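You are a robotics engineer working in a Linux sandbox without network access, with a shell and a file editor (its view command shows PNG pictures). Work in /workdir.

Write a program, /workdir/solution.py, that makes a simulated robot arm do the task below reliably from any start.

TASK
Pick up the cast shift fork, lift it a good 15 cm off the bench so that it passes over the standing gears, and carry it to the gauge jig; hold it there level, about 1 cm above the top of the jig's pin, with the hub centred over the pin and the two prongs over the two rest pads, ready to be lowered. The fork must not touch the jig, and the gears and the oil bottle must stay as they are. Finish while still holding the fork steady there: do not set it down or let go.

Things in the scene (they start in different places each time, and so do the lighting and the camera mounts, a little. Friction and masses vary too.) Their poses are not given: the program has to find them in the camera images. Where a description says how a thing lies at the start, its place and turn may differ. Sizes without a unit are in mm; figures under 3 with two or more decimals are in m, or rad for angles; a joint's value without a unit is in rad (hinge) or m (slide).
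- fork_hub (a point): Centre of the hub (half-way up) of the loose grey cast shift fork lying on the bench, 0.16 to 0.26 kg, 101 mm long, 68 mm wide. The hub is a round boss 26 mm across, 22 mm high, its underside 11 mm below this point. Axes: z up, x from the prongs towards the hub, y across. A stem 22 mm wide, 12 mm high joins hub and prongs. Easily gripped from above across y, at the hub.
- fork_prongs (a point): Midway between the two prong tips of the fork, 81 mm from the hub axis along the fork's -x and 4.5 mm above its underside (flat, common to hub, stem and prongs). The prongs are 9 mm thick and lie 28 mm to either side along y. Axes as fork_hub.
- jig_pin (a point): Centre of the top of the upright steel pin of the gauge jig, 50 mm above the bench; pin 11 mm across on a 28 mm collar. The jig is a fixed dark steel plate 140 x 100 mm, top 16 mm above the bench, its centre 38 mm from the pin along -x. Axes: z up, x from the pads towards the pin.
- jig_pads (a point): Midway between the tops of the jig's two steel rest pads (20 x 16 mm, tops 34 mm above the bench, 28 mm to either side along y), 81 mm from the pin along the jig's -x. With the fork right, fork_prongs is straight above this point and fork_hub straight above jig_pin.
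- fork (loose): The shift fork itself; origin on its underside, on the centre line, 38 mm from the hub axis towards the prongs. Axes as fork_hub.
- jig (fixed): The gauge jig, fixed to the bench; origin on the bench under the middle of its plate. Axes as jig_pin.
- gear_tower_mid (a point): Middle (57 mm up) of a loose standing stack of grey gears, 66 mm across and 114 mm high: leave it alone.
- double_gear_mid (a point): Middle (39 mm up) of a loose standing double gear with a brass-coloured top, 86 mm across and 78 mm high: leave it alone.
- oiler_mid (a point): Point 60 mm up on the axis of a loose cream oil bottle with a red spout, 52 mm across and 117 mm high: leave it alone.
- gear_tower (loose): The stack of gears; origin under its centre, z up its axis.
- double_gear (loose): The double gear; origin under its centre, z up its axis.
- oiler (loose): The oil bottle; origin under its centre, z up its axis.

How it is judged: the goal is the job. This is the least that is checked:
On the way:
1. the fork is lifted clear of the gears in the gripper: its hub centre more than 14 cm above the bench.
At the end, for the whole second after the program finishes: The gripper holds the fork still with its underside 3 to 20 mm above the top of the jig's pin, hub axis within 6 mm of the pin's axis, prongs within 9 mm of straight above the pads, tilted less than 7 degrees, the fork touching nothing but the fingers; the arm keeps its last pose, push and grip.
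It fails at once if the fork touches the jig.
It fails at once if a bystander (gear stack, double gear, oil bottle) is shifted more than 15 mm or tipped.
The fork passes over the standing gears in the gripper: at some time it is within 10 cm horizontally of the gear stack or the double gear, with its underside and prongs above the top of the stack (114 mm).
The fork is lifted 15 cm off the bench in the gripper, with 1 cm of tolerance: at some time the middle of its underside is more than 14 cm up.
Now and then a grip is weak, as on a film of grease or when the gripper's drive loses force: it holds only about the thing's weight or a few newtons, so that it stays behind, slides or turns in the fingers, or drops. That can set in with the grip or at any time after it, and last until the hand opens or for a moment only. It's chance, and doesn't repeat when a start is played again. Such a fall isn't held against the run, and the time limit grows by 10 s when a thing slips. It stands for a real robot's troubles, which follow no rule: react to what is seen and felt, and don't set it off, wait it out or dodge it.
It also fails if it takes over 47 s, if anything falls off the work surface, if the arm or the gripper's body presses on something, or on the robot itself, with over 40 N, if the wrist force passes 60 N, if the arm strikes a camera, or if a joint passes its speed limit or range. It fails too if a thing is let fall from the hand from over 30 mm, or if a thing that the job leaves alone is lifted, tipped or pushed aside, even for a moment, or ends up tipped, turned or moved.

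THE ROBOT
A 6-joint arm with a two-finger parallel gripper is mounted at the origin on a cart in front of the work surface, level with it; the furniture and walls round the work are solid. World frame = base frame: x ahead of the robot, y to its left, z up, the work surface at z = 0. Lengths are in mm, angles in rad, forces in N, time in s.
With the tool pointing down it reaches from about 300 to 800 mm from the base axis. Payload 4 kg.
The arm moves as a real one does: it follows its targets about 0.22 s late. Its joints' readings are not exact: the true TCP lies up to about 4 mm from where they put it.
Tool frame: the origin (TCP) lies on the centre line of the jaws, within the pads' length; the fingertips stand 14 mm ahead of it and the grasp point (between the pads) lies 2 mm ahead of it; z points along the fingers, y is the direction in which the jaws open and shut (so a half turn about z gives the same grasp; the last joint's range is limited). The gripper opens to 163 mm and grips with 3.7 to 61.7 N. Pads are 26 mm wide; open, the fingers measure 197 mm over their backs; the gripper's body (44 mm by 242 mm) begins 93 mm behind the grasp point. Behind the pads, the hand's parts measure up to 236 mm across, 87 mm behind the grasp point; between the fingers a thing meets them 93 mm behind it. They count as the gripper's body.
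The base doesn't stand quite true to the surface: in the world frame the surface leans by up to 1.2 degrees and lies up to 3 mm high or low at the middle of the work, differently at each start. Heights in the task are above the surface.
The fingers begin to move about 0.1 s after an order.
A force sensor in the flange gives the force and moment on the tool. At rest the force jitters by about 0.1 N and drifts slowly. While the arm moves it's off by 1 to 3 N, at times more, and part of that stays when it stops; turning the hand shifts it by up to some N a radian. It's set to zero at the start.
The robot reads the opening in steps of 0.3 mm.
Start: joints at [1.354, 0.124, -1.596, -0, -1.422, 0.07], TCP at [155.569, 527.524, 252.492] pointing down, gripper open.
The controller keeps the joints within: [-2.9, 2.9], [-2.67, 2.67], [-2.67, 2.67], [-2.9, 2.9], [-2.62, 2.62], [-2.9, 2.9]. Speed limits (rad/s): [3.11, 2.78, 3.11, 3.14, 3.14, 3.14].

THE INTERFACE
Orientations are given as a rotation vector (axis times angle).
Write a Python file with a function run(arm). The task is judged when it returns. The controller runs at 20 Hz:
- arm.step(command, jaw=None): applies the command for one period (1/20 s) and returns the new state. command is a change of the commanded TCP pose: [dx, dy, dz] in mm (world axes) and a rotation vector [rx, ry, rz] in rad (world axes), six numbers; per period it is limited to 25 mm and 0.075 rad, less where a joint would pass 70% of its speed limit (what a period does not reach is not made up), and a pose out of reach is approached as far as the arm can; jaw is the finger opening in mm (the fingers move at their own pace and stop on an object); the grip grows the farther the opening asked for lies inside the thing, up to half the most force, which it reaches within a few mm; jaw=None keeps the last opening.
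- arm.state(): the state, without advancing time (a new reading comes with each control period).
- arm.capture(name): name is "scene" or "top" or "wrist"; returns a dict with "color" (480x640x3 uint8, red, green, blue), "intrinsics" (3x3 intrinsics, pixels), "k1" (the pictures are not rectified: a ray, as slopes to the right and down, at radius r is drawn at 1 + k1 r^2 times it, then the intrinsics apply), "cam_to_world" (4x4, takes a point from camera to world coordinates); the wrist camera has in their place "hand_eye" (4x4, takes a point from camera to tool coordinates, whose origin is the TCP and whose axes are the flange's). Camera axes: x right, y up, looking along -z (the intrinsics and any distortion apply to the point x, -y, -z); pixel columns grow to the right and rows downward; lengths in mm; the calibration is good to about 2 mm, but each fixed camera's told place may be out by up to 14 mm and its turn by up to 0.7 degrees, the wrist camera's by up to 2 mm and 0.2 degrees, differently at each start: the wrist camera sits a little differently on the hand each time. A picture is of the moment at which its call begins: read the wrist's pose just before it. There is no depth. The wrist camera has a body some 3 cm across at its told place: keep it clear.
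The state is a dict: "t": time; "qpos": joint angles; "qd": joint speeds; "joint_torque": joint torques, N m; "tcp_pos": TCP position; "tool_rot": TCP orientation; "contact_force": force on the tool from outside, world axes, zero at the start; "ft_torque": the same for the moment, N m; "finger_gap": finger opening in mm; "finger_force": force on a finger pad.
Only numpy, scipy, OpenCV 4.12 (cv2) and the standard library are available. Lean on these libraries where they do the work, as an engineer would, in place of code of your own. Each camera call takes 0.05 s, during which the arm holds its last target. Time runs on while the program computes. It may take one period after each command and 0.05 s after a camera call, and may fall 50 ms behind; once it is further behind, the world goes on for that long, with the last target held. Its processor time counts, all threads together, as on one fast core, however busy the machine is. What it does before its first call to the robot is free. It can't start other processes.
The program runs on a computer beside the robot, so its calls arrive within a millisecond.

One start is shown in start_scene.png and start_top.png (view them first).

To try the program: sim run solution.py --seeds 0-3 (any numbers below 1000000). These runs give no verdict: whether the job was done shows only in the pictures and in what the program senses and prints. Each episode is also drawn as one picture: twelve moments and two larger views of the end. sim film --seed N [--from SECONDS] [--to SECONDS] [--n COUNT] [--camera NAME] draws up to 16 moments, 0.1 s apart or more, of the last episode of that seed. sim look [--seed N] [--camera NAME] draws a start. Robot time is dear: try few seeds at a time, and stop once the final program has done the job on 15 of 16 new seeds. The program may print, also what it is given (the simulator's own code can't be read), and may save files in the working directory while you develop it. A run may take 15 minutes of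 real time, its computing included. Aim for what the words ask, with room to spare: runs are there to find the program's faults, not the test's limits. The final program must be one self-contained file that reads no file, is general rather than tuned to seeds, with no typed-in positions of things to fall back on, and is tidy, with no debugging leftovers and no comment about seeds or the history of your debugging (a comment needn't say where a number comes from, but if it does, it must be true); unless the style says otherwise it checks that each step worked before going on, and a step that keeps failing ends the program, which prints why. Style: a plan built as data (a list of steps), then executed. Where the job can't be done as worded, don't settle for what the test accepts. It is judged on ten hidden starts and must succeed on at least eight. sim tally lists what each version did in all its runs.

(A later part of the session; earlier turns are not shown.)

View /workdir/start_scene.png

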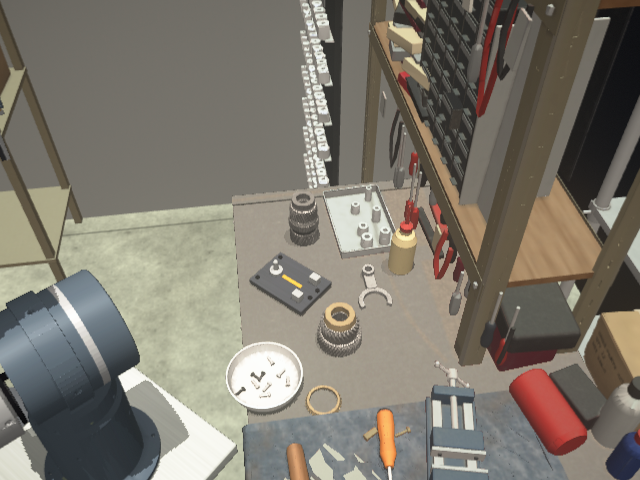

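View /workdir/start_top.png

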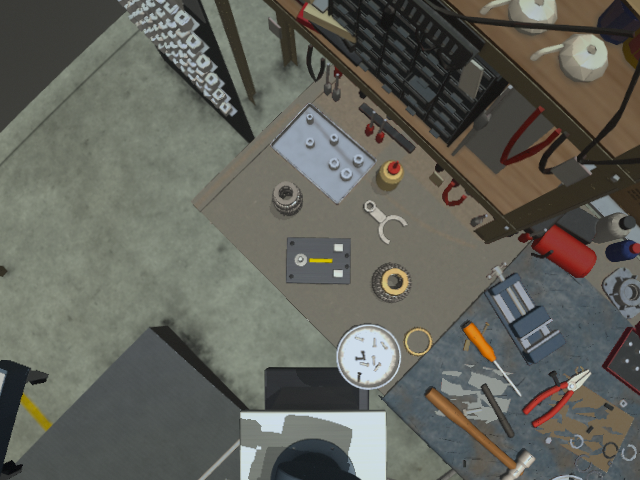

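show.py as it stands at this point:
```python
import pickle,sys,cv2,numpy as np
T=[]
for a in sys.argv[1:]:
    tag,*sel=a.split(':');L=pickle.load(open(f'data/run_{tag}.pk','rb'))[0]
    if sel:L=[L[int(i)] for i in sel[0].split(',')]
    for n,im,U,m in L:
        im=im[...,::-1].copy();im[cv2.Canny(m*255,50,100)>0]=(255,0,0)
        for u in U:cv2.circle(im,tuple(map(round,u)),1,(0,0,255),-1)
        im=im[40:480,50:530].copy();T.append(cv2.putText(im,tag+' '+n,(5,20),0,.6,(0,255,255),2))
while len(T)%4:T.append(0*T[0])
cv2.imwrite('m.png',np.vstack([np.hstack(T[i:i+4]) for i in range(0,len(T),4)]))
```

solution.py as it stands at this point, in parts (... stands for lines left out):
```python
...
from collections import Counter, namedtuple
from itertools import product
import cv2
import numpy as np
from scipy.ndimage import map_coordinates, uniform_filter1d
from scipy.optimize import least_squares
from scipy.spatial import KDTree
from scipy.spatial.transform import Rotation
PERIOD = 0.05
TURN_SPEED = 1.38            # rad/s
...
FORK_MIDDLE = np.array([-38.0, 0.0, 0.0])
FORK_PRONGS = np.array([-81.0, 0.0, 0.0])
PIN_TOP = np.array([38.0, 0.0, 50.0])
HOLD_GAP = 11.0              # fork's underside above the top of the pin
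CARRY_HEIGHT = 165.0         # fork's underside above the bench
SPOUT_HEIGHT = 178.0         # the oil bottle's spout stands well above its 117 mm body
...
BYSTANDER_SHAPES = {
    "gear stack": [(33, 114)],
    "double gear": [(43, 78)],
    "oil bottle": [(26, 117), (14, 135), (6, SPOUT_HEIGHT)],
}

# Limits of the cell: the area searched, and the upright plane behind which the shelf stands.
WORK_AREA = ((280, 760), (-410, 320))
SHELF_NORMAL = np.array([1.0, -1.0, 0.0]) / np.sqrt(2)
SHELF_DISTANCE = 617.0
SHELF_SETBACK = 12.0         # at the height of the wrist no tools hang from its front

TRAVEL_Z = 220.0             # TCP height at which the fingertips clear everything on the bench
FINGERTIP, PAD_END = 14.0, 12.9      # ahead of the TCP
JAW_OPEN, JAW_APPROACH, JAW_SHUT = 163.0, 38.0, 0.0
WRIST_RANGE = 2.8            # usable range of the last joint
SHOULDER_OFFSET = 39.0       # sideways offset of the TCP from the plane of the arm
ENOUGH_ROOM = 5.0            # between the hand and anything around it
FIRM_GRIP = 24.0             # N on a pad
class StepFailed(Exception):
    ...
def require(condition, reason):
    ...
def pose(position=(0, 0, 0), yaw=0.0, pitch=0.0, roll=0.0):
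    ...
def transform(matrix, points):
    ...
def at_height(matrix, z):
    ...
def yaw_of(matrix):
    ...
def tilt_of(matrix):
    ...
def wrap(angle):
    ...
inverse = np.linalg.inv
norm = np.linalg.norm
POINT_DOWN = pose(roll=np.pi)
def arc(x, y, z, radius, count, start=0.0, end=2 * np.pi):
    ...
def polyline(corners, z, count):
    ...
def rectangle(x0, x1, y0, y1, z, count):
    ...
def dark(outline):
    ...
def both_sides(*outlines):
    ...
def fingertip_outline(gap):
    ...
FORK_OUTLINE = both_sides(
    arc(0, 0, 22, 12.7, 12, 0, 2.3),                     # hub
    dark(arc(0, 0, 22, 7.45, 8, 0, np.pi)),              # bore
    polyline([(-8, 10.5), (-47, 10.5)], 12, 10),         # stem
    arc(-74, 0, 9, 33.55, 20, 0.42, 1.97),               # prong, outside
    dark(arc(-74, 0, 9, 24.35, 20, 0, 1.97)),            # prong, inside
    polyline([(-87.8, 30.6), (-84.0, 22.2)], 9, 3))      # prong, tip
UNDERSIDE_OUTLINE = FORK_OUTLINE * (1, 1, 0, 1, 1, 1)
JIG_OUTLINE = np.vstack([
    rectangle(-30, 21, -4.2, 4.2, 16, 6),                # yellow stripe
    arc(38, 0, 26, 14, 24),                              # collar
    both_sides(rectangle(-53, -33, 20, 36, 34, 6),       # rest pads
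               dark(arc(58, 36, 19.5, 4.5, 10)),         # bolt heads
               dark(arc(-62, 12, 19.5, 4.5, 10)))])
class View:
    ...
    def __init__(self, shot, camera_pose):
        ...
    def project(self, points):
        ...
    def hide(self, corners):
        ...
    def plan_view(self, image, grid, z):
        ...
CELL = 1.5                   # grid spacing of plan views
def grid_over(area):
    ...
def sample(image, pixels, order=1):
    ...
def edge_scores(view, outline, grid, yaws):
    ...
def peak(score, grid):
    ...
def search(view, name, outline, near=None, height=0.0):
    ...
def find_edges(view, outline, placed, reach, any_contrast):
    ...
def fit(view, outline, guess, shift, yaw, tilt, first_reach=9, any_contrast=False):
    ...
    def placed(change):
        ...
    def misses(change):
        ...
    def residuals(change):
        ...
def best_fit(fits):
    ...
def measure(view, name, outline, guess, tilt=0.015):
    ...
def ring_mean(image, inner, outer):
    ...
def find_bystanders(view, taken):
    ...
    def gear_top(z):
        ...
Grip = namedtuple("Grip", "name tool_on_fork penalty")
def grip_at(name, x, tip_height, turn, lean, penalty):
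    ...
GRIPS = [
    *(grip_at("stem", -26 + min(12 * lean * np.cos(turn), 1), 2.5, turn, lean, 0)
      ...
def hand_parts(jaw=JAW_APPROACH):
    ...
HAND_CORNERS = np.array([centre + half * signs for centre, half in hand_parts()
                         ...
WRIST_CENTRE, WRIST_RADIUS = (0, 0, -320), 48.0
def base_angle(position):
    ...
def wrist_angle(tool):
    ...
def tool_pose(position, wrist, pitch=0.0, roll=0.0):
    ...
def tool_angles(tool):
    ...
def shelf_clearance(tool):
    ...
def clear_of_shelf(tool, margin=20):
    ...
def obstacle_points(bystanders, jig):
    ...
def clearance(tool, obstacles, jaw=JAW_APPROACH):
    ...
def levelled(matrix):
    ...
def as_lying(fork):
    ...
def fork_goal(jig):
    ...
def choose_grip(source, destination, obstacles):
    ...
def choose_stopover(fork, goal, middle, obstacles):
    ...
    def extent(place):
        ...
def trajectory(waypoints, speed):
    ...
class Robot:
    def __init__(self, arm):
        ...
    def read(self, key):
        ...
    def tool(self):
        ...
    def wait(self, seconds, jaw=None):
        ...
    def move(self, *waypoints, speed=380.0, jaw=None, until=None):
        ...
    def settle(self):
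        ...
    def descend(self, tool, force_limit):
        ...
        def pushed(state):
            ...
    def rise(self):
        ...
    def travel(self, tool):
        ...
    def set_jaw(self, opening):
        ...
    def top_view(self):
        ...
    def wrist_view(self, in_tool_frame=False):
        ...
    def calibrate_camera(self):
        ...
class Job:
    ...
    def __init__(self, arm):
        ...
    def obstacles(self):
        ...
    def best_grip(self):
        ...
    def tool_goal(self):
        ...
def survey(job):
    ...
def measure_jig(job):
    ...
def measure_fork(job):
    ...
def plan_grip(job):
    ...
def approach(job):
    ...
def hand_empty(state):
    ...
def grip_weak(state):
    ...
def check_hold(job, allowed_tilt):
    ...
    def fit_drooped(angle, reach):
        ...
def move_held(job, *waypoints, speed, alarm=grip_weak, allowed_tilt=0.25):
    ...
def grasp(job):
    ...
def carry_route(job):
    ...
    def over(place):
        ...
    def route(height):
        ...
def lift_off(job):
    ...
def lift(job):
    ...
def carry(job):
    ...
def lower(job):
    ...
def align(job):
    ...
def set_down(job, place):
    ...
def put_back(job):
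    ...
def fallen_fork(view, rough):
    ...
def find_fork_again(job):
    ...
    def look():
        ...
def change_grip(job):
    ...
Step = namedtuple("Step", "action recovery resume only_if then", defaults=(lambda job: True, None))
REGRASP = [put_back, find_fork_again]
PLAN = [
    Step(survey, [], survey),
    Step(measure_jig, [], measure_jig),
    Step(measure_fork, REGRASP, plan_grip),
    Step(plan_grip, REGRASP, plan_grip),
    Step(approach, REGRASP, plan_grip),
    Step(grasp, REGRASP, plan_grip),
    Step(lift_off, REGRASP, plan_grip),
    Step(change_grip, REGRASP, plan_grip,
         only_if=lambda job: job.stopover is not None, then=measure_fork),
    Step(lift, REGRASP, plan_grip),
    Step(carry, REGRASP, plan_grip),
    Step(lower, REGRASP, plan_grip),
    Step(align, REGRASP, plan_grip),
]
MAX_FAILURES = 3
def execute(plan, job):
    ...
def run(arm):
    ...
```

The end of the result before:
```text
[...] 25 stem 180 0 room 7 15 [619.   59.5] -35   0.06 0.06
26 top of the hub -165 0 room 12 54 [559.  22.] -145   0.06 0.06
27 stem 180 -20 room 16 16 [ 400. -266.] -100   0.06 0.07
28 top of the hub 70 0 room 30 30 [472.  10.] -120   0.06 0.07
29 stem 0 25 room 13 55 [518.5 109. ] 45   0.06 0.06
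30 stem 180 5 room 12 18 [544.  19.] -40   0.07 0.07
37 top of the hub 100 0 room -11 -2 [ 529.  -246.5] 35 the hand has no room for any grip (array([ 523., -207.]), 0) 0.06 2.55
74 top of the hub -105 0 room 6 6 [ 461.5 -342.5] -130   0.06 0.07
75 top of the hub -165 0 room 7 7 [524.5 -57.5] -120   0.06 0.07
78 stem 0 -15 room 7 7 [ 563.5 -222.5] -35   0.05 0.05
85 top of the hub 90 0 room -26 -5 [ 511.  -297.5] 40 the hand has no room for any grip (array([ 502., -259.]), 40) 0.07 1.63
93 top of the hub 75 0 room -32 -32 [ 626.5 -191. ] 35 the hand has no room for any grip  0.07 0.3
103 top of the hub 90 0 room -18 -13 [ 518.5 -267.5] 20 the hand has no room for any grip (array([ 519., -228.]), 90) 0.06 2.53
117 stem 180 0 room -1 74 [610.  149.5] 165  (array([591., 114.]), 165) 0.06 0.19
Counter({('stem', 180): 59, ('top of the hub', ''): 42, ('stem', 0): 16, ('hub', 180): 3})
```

```bash
cd /workdir; sed -i 's/SHELF_SETBACK = 12.0/SHELF_SETBACK = 16.0/' solution.py; python3 - <<'E'
s=open('dbg_tail.py').read()
a=s.index('_cg=');b=s.index('class Rec')
s=s[:a]+'''_ap=approach
def approach(job):
    g=job.grip;o=job.obstacles();t=as_lying(job.fork)@g.tool_on_fork
    print('  grip',g.name,round(np.degrees(yaw_of(g.tool_on_fork))),round(np.degrees(tool_angles(t)[1])),'room pick/shelf/jig',round(clearance(t,o)),round(shelf_clearance(t)),round(clearance(fork_goal(job.jig)@g.tool_on_fork,o)),'' if job.stopover is None else P6(job.stopover));_ap(job)
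PLAN=[p._replace(action=approach) if p.action is _ap else p for p in PLAN]
'''+s[b:]
open('dbg_tail.py','w').write(s)
E
cat solution.py dbg_tail.py > dbg.py; sim run dbg.py --seeds 12,37,85,117
```

```text
seed 12: ran (16.32 s, 6.12 s of it while the program computed)
  peaks (forces smoothed over 0.04 s; joint_speed as a share of its limit): {'wrist_N': 0.9, 'joint_speed': 0.26}
  printed:
      3.6 tips [-0.3 -0.1 -1.1 -0.  -0.   0. ] sup 1.00 gap 163.1 F 0.0 fz 0.0 z 220.9
      3.7 jig [569.5  72.8  -3.7  82.7   0.2  -0.1] sup 0.99 gap 163.1 F 0.0 fz 0.4 z 220.9
      5.5 fork [ 559.9 -270.4   -2.5  -22.6    0.3   -0.2] sup 0.99 gap 163.1 F 0.0 fz -0.2 z 219.8
    7.0 s: plan_grip failed: the hand has no room for any grip
      9.4 fork [ 559.6 -270.4   -4.   -22.6    1.6   -0.4] sup 0.99 gap 163.1 F 0.0 fz -0.2 z 219.9
      9.4 tips [ 560.1 -270.4   17.4  -22.4   -4.9   -2.6] sup 0.99 gap 163.1 F 0.0 fz -0.2 z 219.9
    11.0 s: plan_grip failed: the hand has no room for any grip
      13.3 fork [ 559.6 -270.4   -3.8  -22.6    1.5   -0.4] sup 0.99 gap 163.1 F 0.0 fz -0.1 z 219.9
      13.3 tips [ 560.1 -270.4   17.3  -22.4   -4.9   -2.6] sup 0.99 gap 163.1 F 0.0 fz -0.1 z 219.9
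    14.9 s: plan_grip failed: the hand has no room for any grip
    giving up: plan_grip failed 3 times
      max|q| [1.35, 0.21, 1.97, 0.04, 1.42, 0.08]
      tag 95216
seed 37: stopped at 47.00 s: out of time (47.0 s, 6.44 s of it while the program computed)
  peaks (forces smoothed over 0.04 s; joint_speed as a share of its limit): {'wrist_N': 32.49, 'joint_speed': 0.46}
  printed:
      3.6 tips [-1.4 -0.2  1.3  0.   0.  -0. ] sup 1.00 gap 163.1 F 0.0 fz -0.6 z 220.5
      3.7 jig [553.6  70.9  -7.1 107.    0.7   0.2] sup 0.97 gap 163.1 F 0.0 fz -0.6 z 220.4
      7.2 fork [ 530.1 -251.7   -1.7   33.9    0.4   -0.4] sup 1.00 gap 163.1 F 0.0 fz -0.0 z 219.8
      grip top of the hub 100 0 room pick/shelf/jig 3 32 48 [ 524.4 -212.1   -1.7   -1.1    0.     0. ]
      14.6 fork [ 529.1 -251.1   -0.3   34.     0.3   -0.2] sup 1.00 gap 163.1 F 3.1 fz 6.0 z 126.6
    18.2 s: grasp failed: the grip is weak or empty
      20.9 fork [ 525.9 -255.5   -1.5   33.3    0.9    0.2] sup 1.00 gap 163.1 F 0.0 fz -0.9 z 217.9
      20.9 tips [ 527.1 -256.7   12.9   31.7   -2.5    0.6] sup 0.88 gap 163.1 F 0.0 fz -0.9 z 217.9
      grip top of the hub 105 0 room pick/shelf/jig 3 32 48 [ 520.9 -215.8   -1.5   -1.7    0.     0. ]
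      25.7 fork [ 525.6 -255.3   -0.    33.4    0.2   -0. ] sup 1.00 gap 163.1 F 0.0 fz 0.2 z 125.8
      29.3 fork [  -0.     0.1  -26.4 -106.2    0.4   -0.3] sup 1.00 gap 24.5 F 31.4 fz 13.6 z 26.4
      30.3 fork [  -0.2    0.1  -26.4 -106.1    0.1   -0.8] sup 0.99 gap 24.5 F 30.9 fz -2.4 z 39.4
      39.4 fork [ 521.7 -216.1   -4.1   -2.8    0.7   -0.2] sup 0.95 gap 163.1 F 0.0 fz -0.1 z 219.6
      grip stem 0 0 room pick/shelf/jig 17 17 38 
      40.9 fork [ 521.2 -216.3   -2.6   -2.8    0.4   -1. ] sup 0.98 gap 163.1 F 0.0 fz 0.2 z 92.9
      44.4 fork [ 25.5   0.2 -15.6  -0.1   0.3  -0.6] sup 0.98 gap 21.4 F 32.2 fz 9.4 z 14.1
      45.4 fork [ 25.6   0.3 -15.5  -0.3   0.2  -0.4] sup 1.00 gap 21.4 F 30.8 fz -2.5 z 27.5
      tag 92491
seed 85: ran (16.39 s, 6.24 s of it while the program computed)
  peaks (forces smoothed over 0.04 s; joint_speed as a share of its limit): {'wrist_N': 0.91, 'joint_speed': 0.34}
  printed:
      3.7 tips [-2.3  0.3  1.3  0.   0.  -0. ] sup 1.00 gap 163.1 F 0.0 fz 0.1 z 220.4
      3.8 jig [529.8 -24.7  -4.2  96.6  -0.2   0.7] sup 0.98 gap 163.1 F 0.0 fz -0.3 z 220.4
      5.5 fork [ 512.2 -303.7   -3.6   38.1    0.4    0.7] sup 1.00 gap 163.1 F 0.0 fz -0.1 z 220.0
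    7.0 s: plan_grip failed: the hand has no room for any grip
      9.3 fork [ 512.1 -303.4   -3.2   38.1    0.6    1.2] sup 1.00 gap 163.1 F 0.0 fz 0.1 z 219.8
      9.3 tips [ 514.5 -308.1    5.3   35.4   -2.6   -1.4] sup 0.85 gap 163.1 F 0.0 fz 0.1 z 219.8
    11.0 s: plan_grip failed: the hand has no room for any grip
      13.3 fork [ 512.1 -303.6   -3.5   38.1    0.7    1.1] sup 1.00 gap 163.1 F 0.0 fz 0.2 z 219.8
      13.3 tips [ 514.5 -308.2    5.    35.3   -2.5   -1.5] sup 0.84 gap 163.1 F 0.0 fz 0.2 z 219.8
    15.0 s: plan_grip failed: the hand has no room for any grip
    giving up: plan_grip failed 3 times
      max|q| [1.35, 0.22, 1.96, 0.0, 1.42, 2.27]
      tag 79990
seed 117: ran (38.89 s, 1.04 s of it while the program computed)
  peaks (forces smoothed over 0.04 s; joint_speed as a share of its limit): {'wrist_N': 2.54, 'joint_speed': 0.44}
  printed:
      4.1 tips [-0.3  0.3  2.1 -0.  -0.  -0. ] sup 1.00 gap 163.1 F 0.0 fz -0.2 z 220.4
      4.2 jig [ 535.9 -251.9   -6.1   91.2   -1.1   -0.4] sup 1.00 gap 163.1 F 0.0 fz 0.2 z 220.4
      6.4 fork [613.3 150.   -0.2 165.9  -0.1   0.2] sup 1.00 gap 163.1 F 0.0 fz 0.2 z 219.9
      grip stem 180 0 room pick/shelf/jig 78 165 -33 [594.4 114.7  -0.2 165.9   0.    0. ]
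      9.0 fork [613.1 149.6   1.2 166.   -1.    0.3] sup 0.97 gap 163.1 F 0.0 fz 0.1 z 97.2
      12.5 fork [ -25.8   -0.2  -15.5 -180.    -1.1   -1.1] sup 0.98 gap 21.4 F 30.8 fz 1.6 z 16.2
      13.5 fork [-25.4  -0.3 -15.3 179.9  -0.4  -0.8] sup 0.98 gap 21.4 F 30.8 fz -1.6 z 30.2
      22.5 fork [594.4 112.6   0.7 166.7  -0.7  -0.3] sup 0.99 gap 163.1 F 0.0 fz 0.3 z 219.8
      grip top of the hub 50 0 room pick/shelf/jig 98 153 41 
      23.9 fork [593.8 112.4   1.2 166.7  -0.9  -0.5] sup 0.99 gap 163.1 F 0.0 fz 0.7 z 107.6
      27.4 fork [  0.1  -0.6 -25.5 -50.   -0.9  -0.7] sup 1.00 gap 24.5 F 30.9 fz 1.9 z 27.0
      28.4 fork [  0.3  -0.6 -25.6 -50.2  -1.7  -0.1] sup 1.00 gap 24.5 F 30.9 fz -2.0 z 41.0
      29.8 fork [  0.3  -0.6 -25.8 -50.2  -1.7  -0.1] sup 0.94 gap 24.5 F 30.9 fz -1.7 z 191.5
      34.9 fork [  0.3  -0.7 -25.  -50.2  -1.6  -0.3] sup 0.91 gap 24.5 F 30.9 fz -1.2 z 193.7
      36.2 fork [  0.7  -0.5 -25.4 -50.   -2.1   0.6] sup 0.96 gap 24.5 F 30.9 fz -1.3 z 106.5
      36.3 jig [ 535.  -251.5   -4.8   91.3   -1.    -0.3] sup 0.98 gap 24.5 F 30.9 fz -1.1 z 106.3
      37.5 fork [  0.8  -0.5 -25.2 -50.   -2.    0.7] sup 0.99 gap 24.5 F 30.9 fz -1.4 z 81.4
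    holding the fork by the top of the hub, 10.3 mm above the pin: hub off by 0.5 mm, prongs by 0.5 mm, tilt 0.2 degrees
      max|q| [1.35, 0.61, 2.11, 0.01, 1.44, 2.78]
      height 210 closest {'oil bottle': 141, 'double gear': 57, 'gear stack': 5}
      tag 2867
seed 12 drawn, picture: /workdir/pics/film_15_12.png
seed 37 drawn, picture: /workdir/pics/film_15_37.png
seed 85 drawn, picture: /workdir/pics/film_15_85.png
seed 117 drawn, picture: /workdir/pics/film_15_117.png
4 run
```

View /workdir/pics/film_15_37.png

```bash
cd /workdir; python3 show.py 92491:2,3,6,7 95216:2 79990:2 2867:2,-1; python3 -c "
import pickle,numpy as np
np.set_printoptions(precision=1,suppress=True)
for tag,a,b in (('92491',13.7,18.3),):
  for s in pickle.load(open(f'data/run_{tag}.pk','rb'))[1][::2]:
    if a<s['t']<b:print(round(s['t'],2),s['tcp_pos'],s['contact_force'],round(s['finger_gap'],1),round(s['finger_force'],1))"
```

View /workdir/m.png

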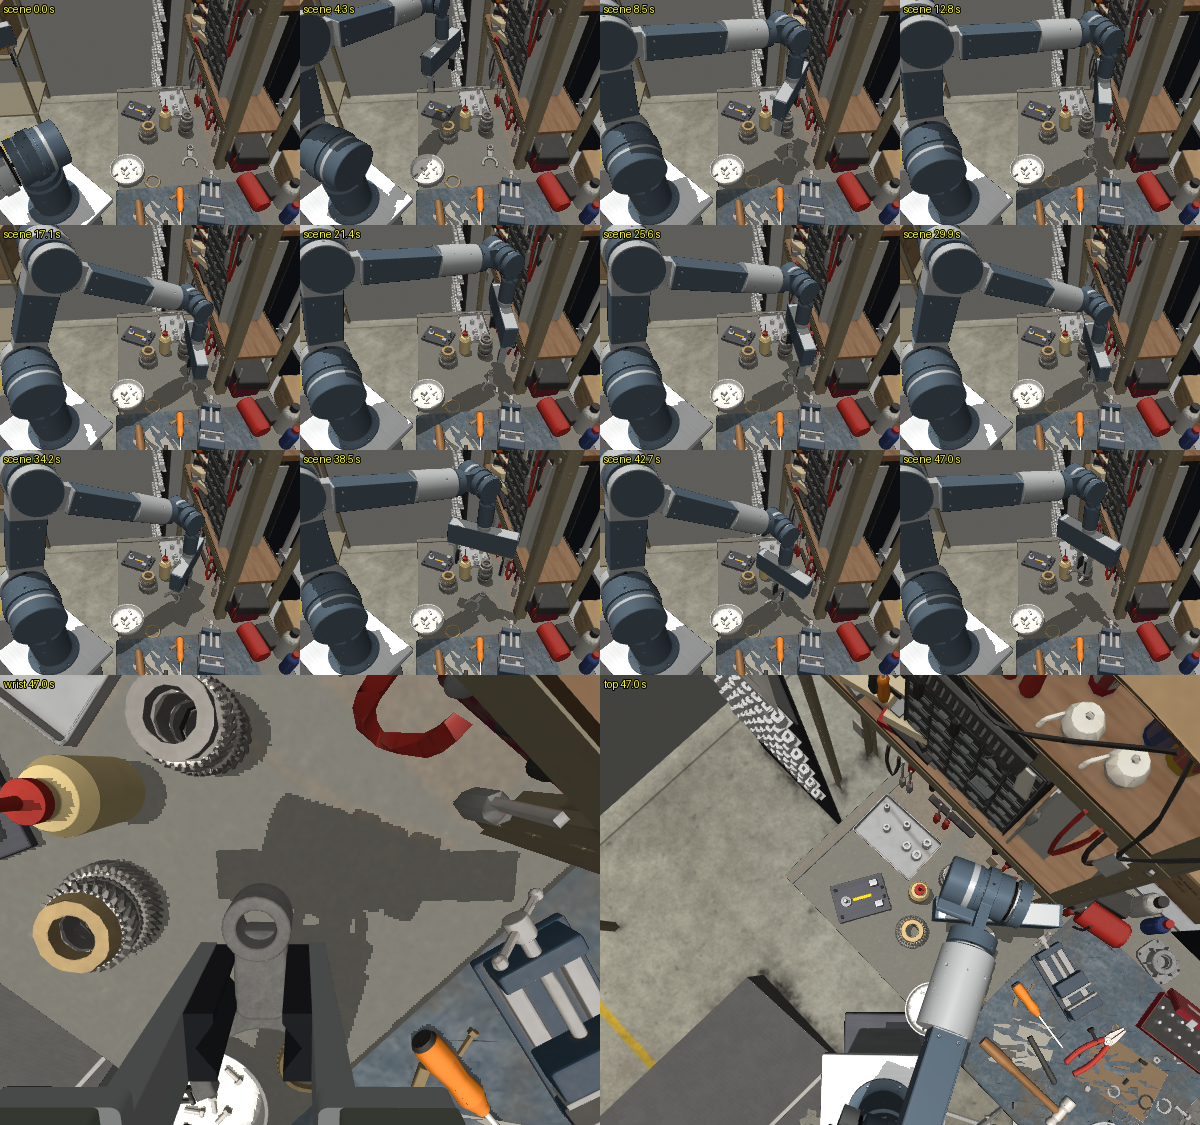

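```text
13.74 [ 531.2 -252.7  217.9] [ 0.8 -3.   1.1] 163.1 0.0
13.84 [ 532.1 -253.1  207.6] [-0.3 -3.9  0.5] 163.1 0.0
13.94 [ 530.8 -252.5  189.2] [-0.3 -2.9  0.1] 163.1 0.0
14.04 [ 529.9 -252.2  168.8] [ 1.1 -4.1 -1. ] 163.1 0.0
14.14 [ 529.4 -252.   149.8] [ 0.5 -4.1  1. ] 163.1 0.0
14.24 [ 528.9 -251.8  135.7] [ 1.4 -4.1 -1.2] 163.1 0.0
14.34 [ 529.  -251.8  128.7] [ 1.7 -4.5 -0.2] 163.1 0.0
14.44 [ 529.9 -252.2  127.1] [ 0.9 -3.5 -0.2] 163.1 0.0
14.54 [ 530.4 -252.4  126.7] [ 0.6 -3.5  0.5] 163.1 0.2
14.69 [ 530.6 -252.4  126.6] [-1.8 -4.2  6.6] 163.1 3.4
14.79 [ 531.2 -252.2  126.5] [ 3.6 -2.4  5.2] 158.7 2.8
14.89 [ 532.4 -252.2  126.9] [ 4.7 -1.3 27.8] 141.6 13.7
14.99 [ 533.1 -252.4  127.3] [ 3.9 -3.3 32.8] 122.4 16.0
15.09 [ 533.  -252.4  127.2] [ 2.2 -5.3 27.6] 102.6 13.4
15.19 [ 532.7 -252.3  126.9] [ 1.2 -4.4  8. ] 83.0 3.8
15.29 [ 532. -252.  126.] [ 0.3 -4.4 -0.5] 63.2 0.0
15.39 [ 531.  -251.6  124.9] [ 0.6 -3.9 -0.6] 44.3 0.0
15.49 [ 530.6 -251.4  124.6] [ 1.6 -4.2 -0.7] 38.8 0.0
15.59 [ 530.4 -251.4  124.5] [ 1.4 -3.7 -0.8] 38.2 0.0
15.69 [ 530.2 -251.7  124.6] [ 1.2 -3.6 -0.3] 38.0 0.0
15.79 [ 530.1 -251.8  124.5] [ 1.4 -4.  -0.1] 38.0 0.0
15.89 [ 529.4 -251.6  122.6] [ 1.1 -4.7  0.6] 38.0 0.0
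15.99 [ 529.9 -251.7  117. ] [ 1.2 -3.6  0.7] 38.0 0.0
16.09 [ 529.9 -251.4  107.1] [ 0.5 -4.1  0.2] 38.0 0.0
16.19 [ 529.7 -251.    93.1] [ 2.  -4.2  0.3] 38.0 0.0
16.29 [ 528.9 -250.5   77.6] [ 0.6 -5.7 -0. ] 38.0 0.0
16.39 [ 528.2 -250.1   64.1] [ 1.  -4.5 -0.8] 38.0 0.0
16.49 [ 528.1 -250.    54.8] [ 0.8 -4.  -1.1] 38.0 0.0
16.59 [ 528.4 -250.    49.8] [ 1.6 -3.6  0. ] 38.0 0.0
16.69 [ 528.9 -250.2   47.8] [ 0.9 -4.1  0.2] 38.0 0.0
16.79 [ 529.4 -250.4   46.4] [ 0.7 -3.9  0.8] 38.0 0.0
16.89 [ 529.4 -250.4   44.3] [ 1.  -4.8  0.4] 38.0 0.0
16.99 [ 529.2 -250.3   41.4] [ 1.3 -3.8  0.3] 38.0 0.0
17.09 [ 529.  -250.2   37.9] [ 1.1 -4.3  0.8] 38.0 0.0
17.19 [ 528.8 -250.2   34.4] [ 0.5 -3.8 -0.3] 38.0 0.0
17.29 [ 528.7 -250.1   31.1] [ 0.7 -4.1  0.5] 38.0 0.0
17.39 [ 528.7 -250.1   28.4] [ 0.9 -3.8 -0.2] 38.0 0.0
17.49 [ 528.7 -250.1   26.5] [ 0.6 -3.4  3.1] 38.0 1.9
17.59 [ 528.8 -250.2   26.3] [-1.2  0.  21.9] 38.0 11.0
17.69 [ 528.8 -250.2   26.3] [-2.4 -0.1 21.9] 38.0 11.1
17.79 [ 529.  -250.3   26.3] [-2.2 -0.7 21.6] 38.0 11.0
17.89 [ 529.  -250.4   26.3] [-2.4 -0.6 21.8] 38.0 11.0
17.99 [ 529.2 -250.9   26.3] [-1.8 -5.4 17.2] 33.8 8.7
18.09 [ 530.1 -251.1   26.3] [-0.5 -2.  22.5] 24.8 34.5
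18.19 [ 530.1 -251.1   26.3] [-0.5 -2.  22.6] 24.8 34.5
18.29 [ 530.1 -251.1   26.3] [ 2.5 -2.1 20.3] 25.3 14.3
```

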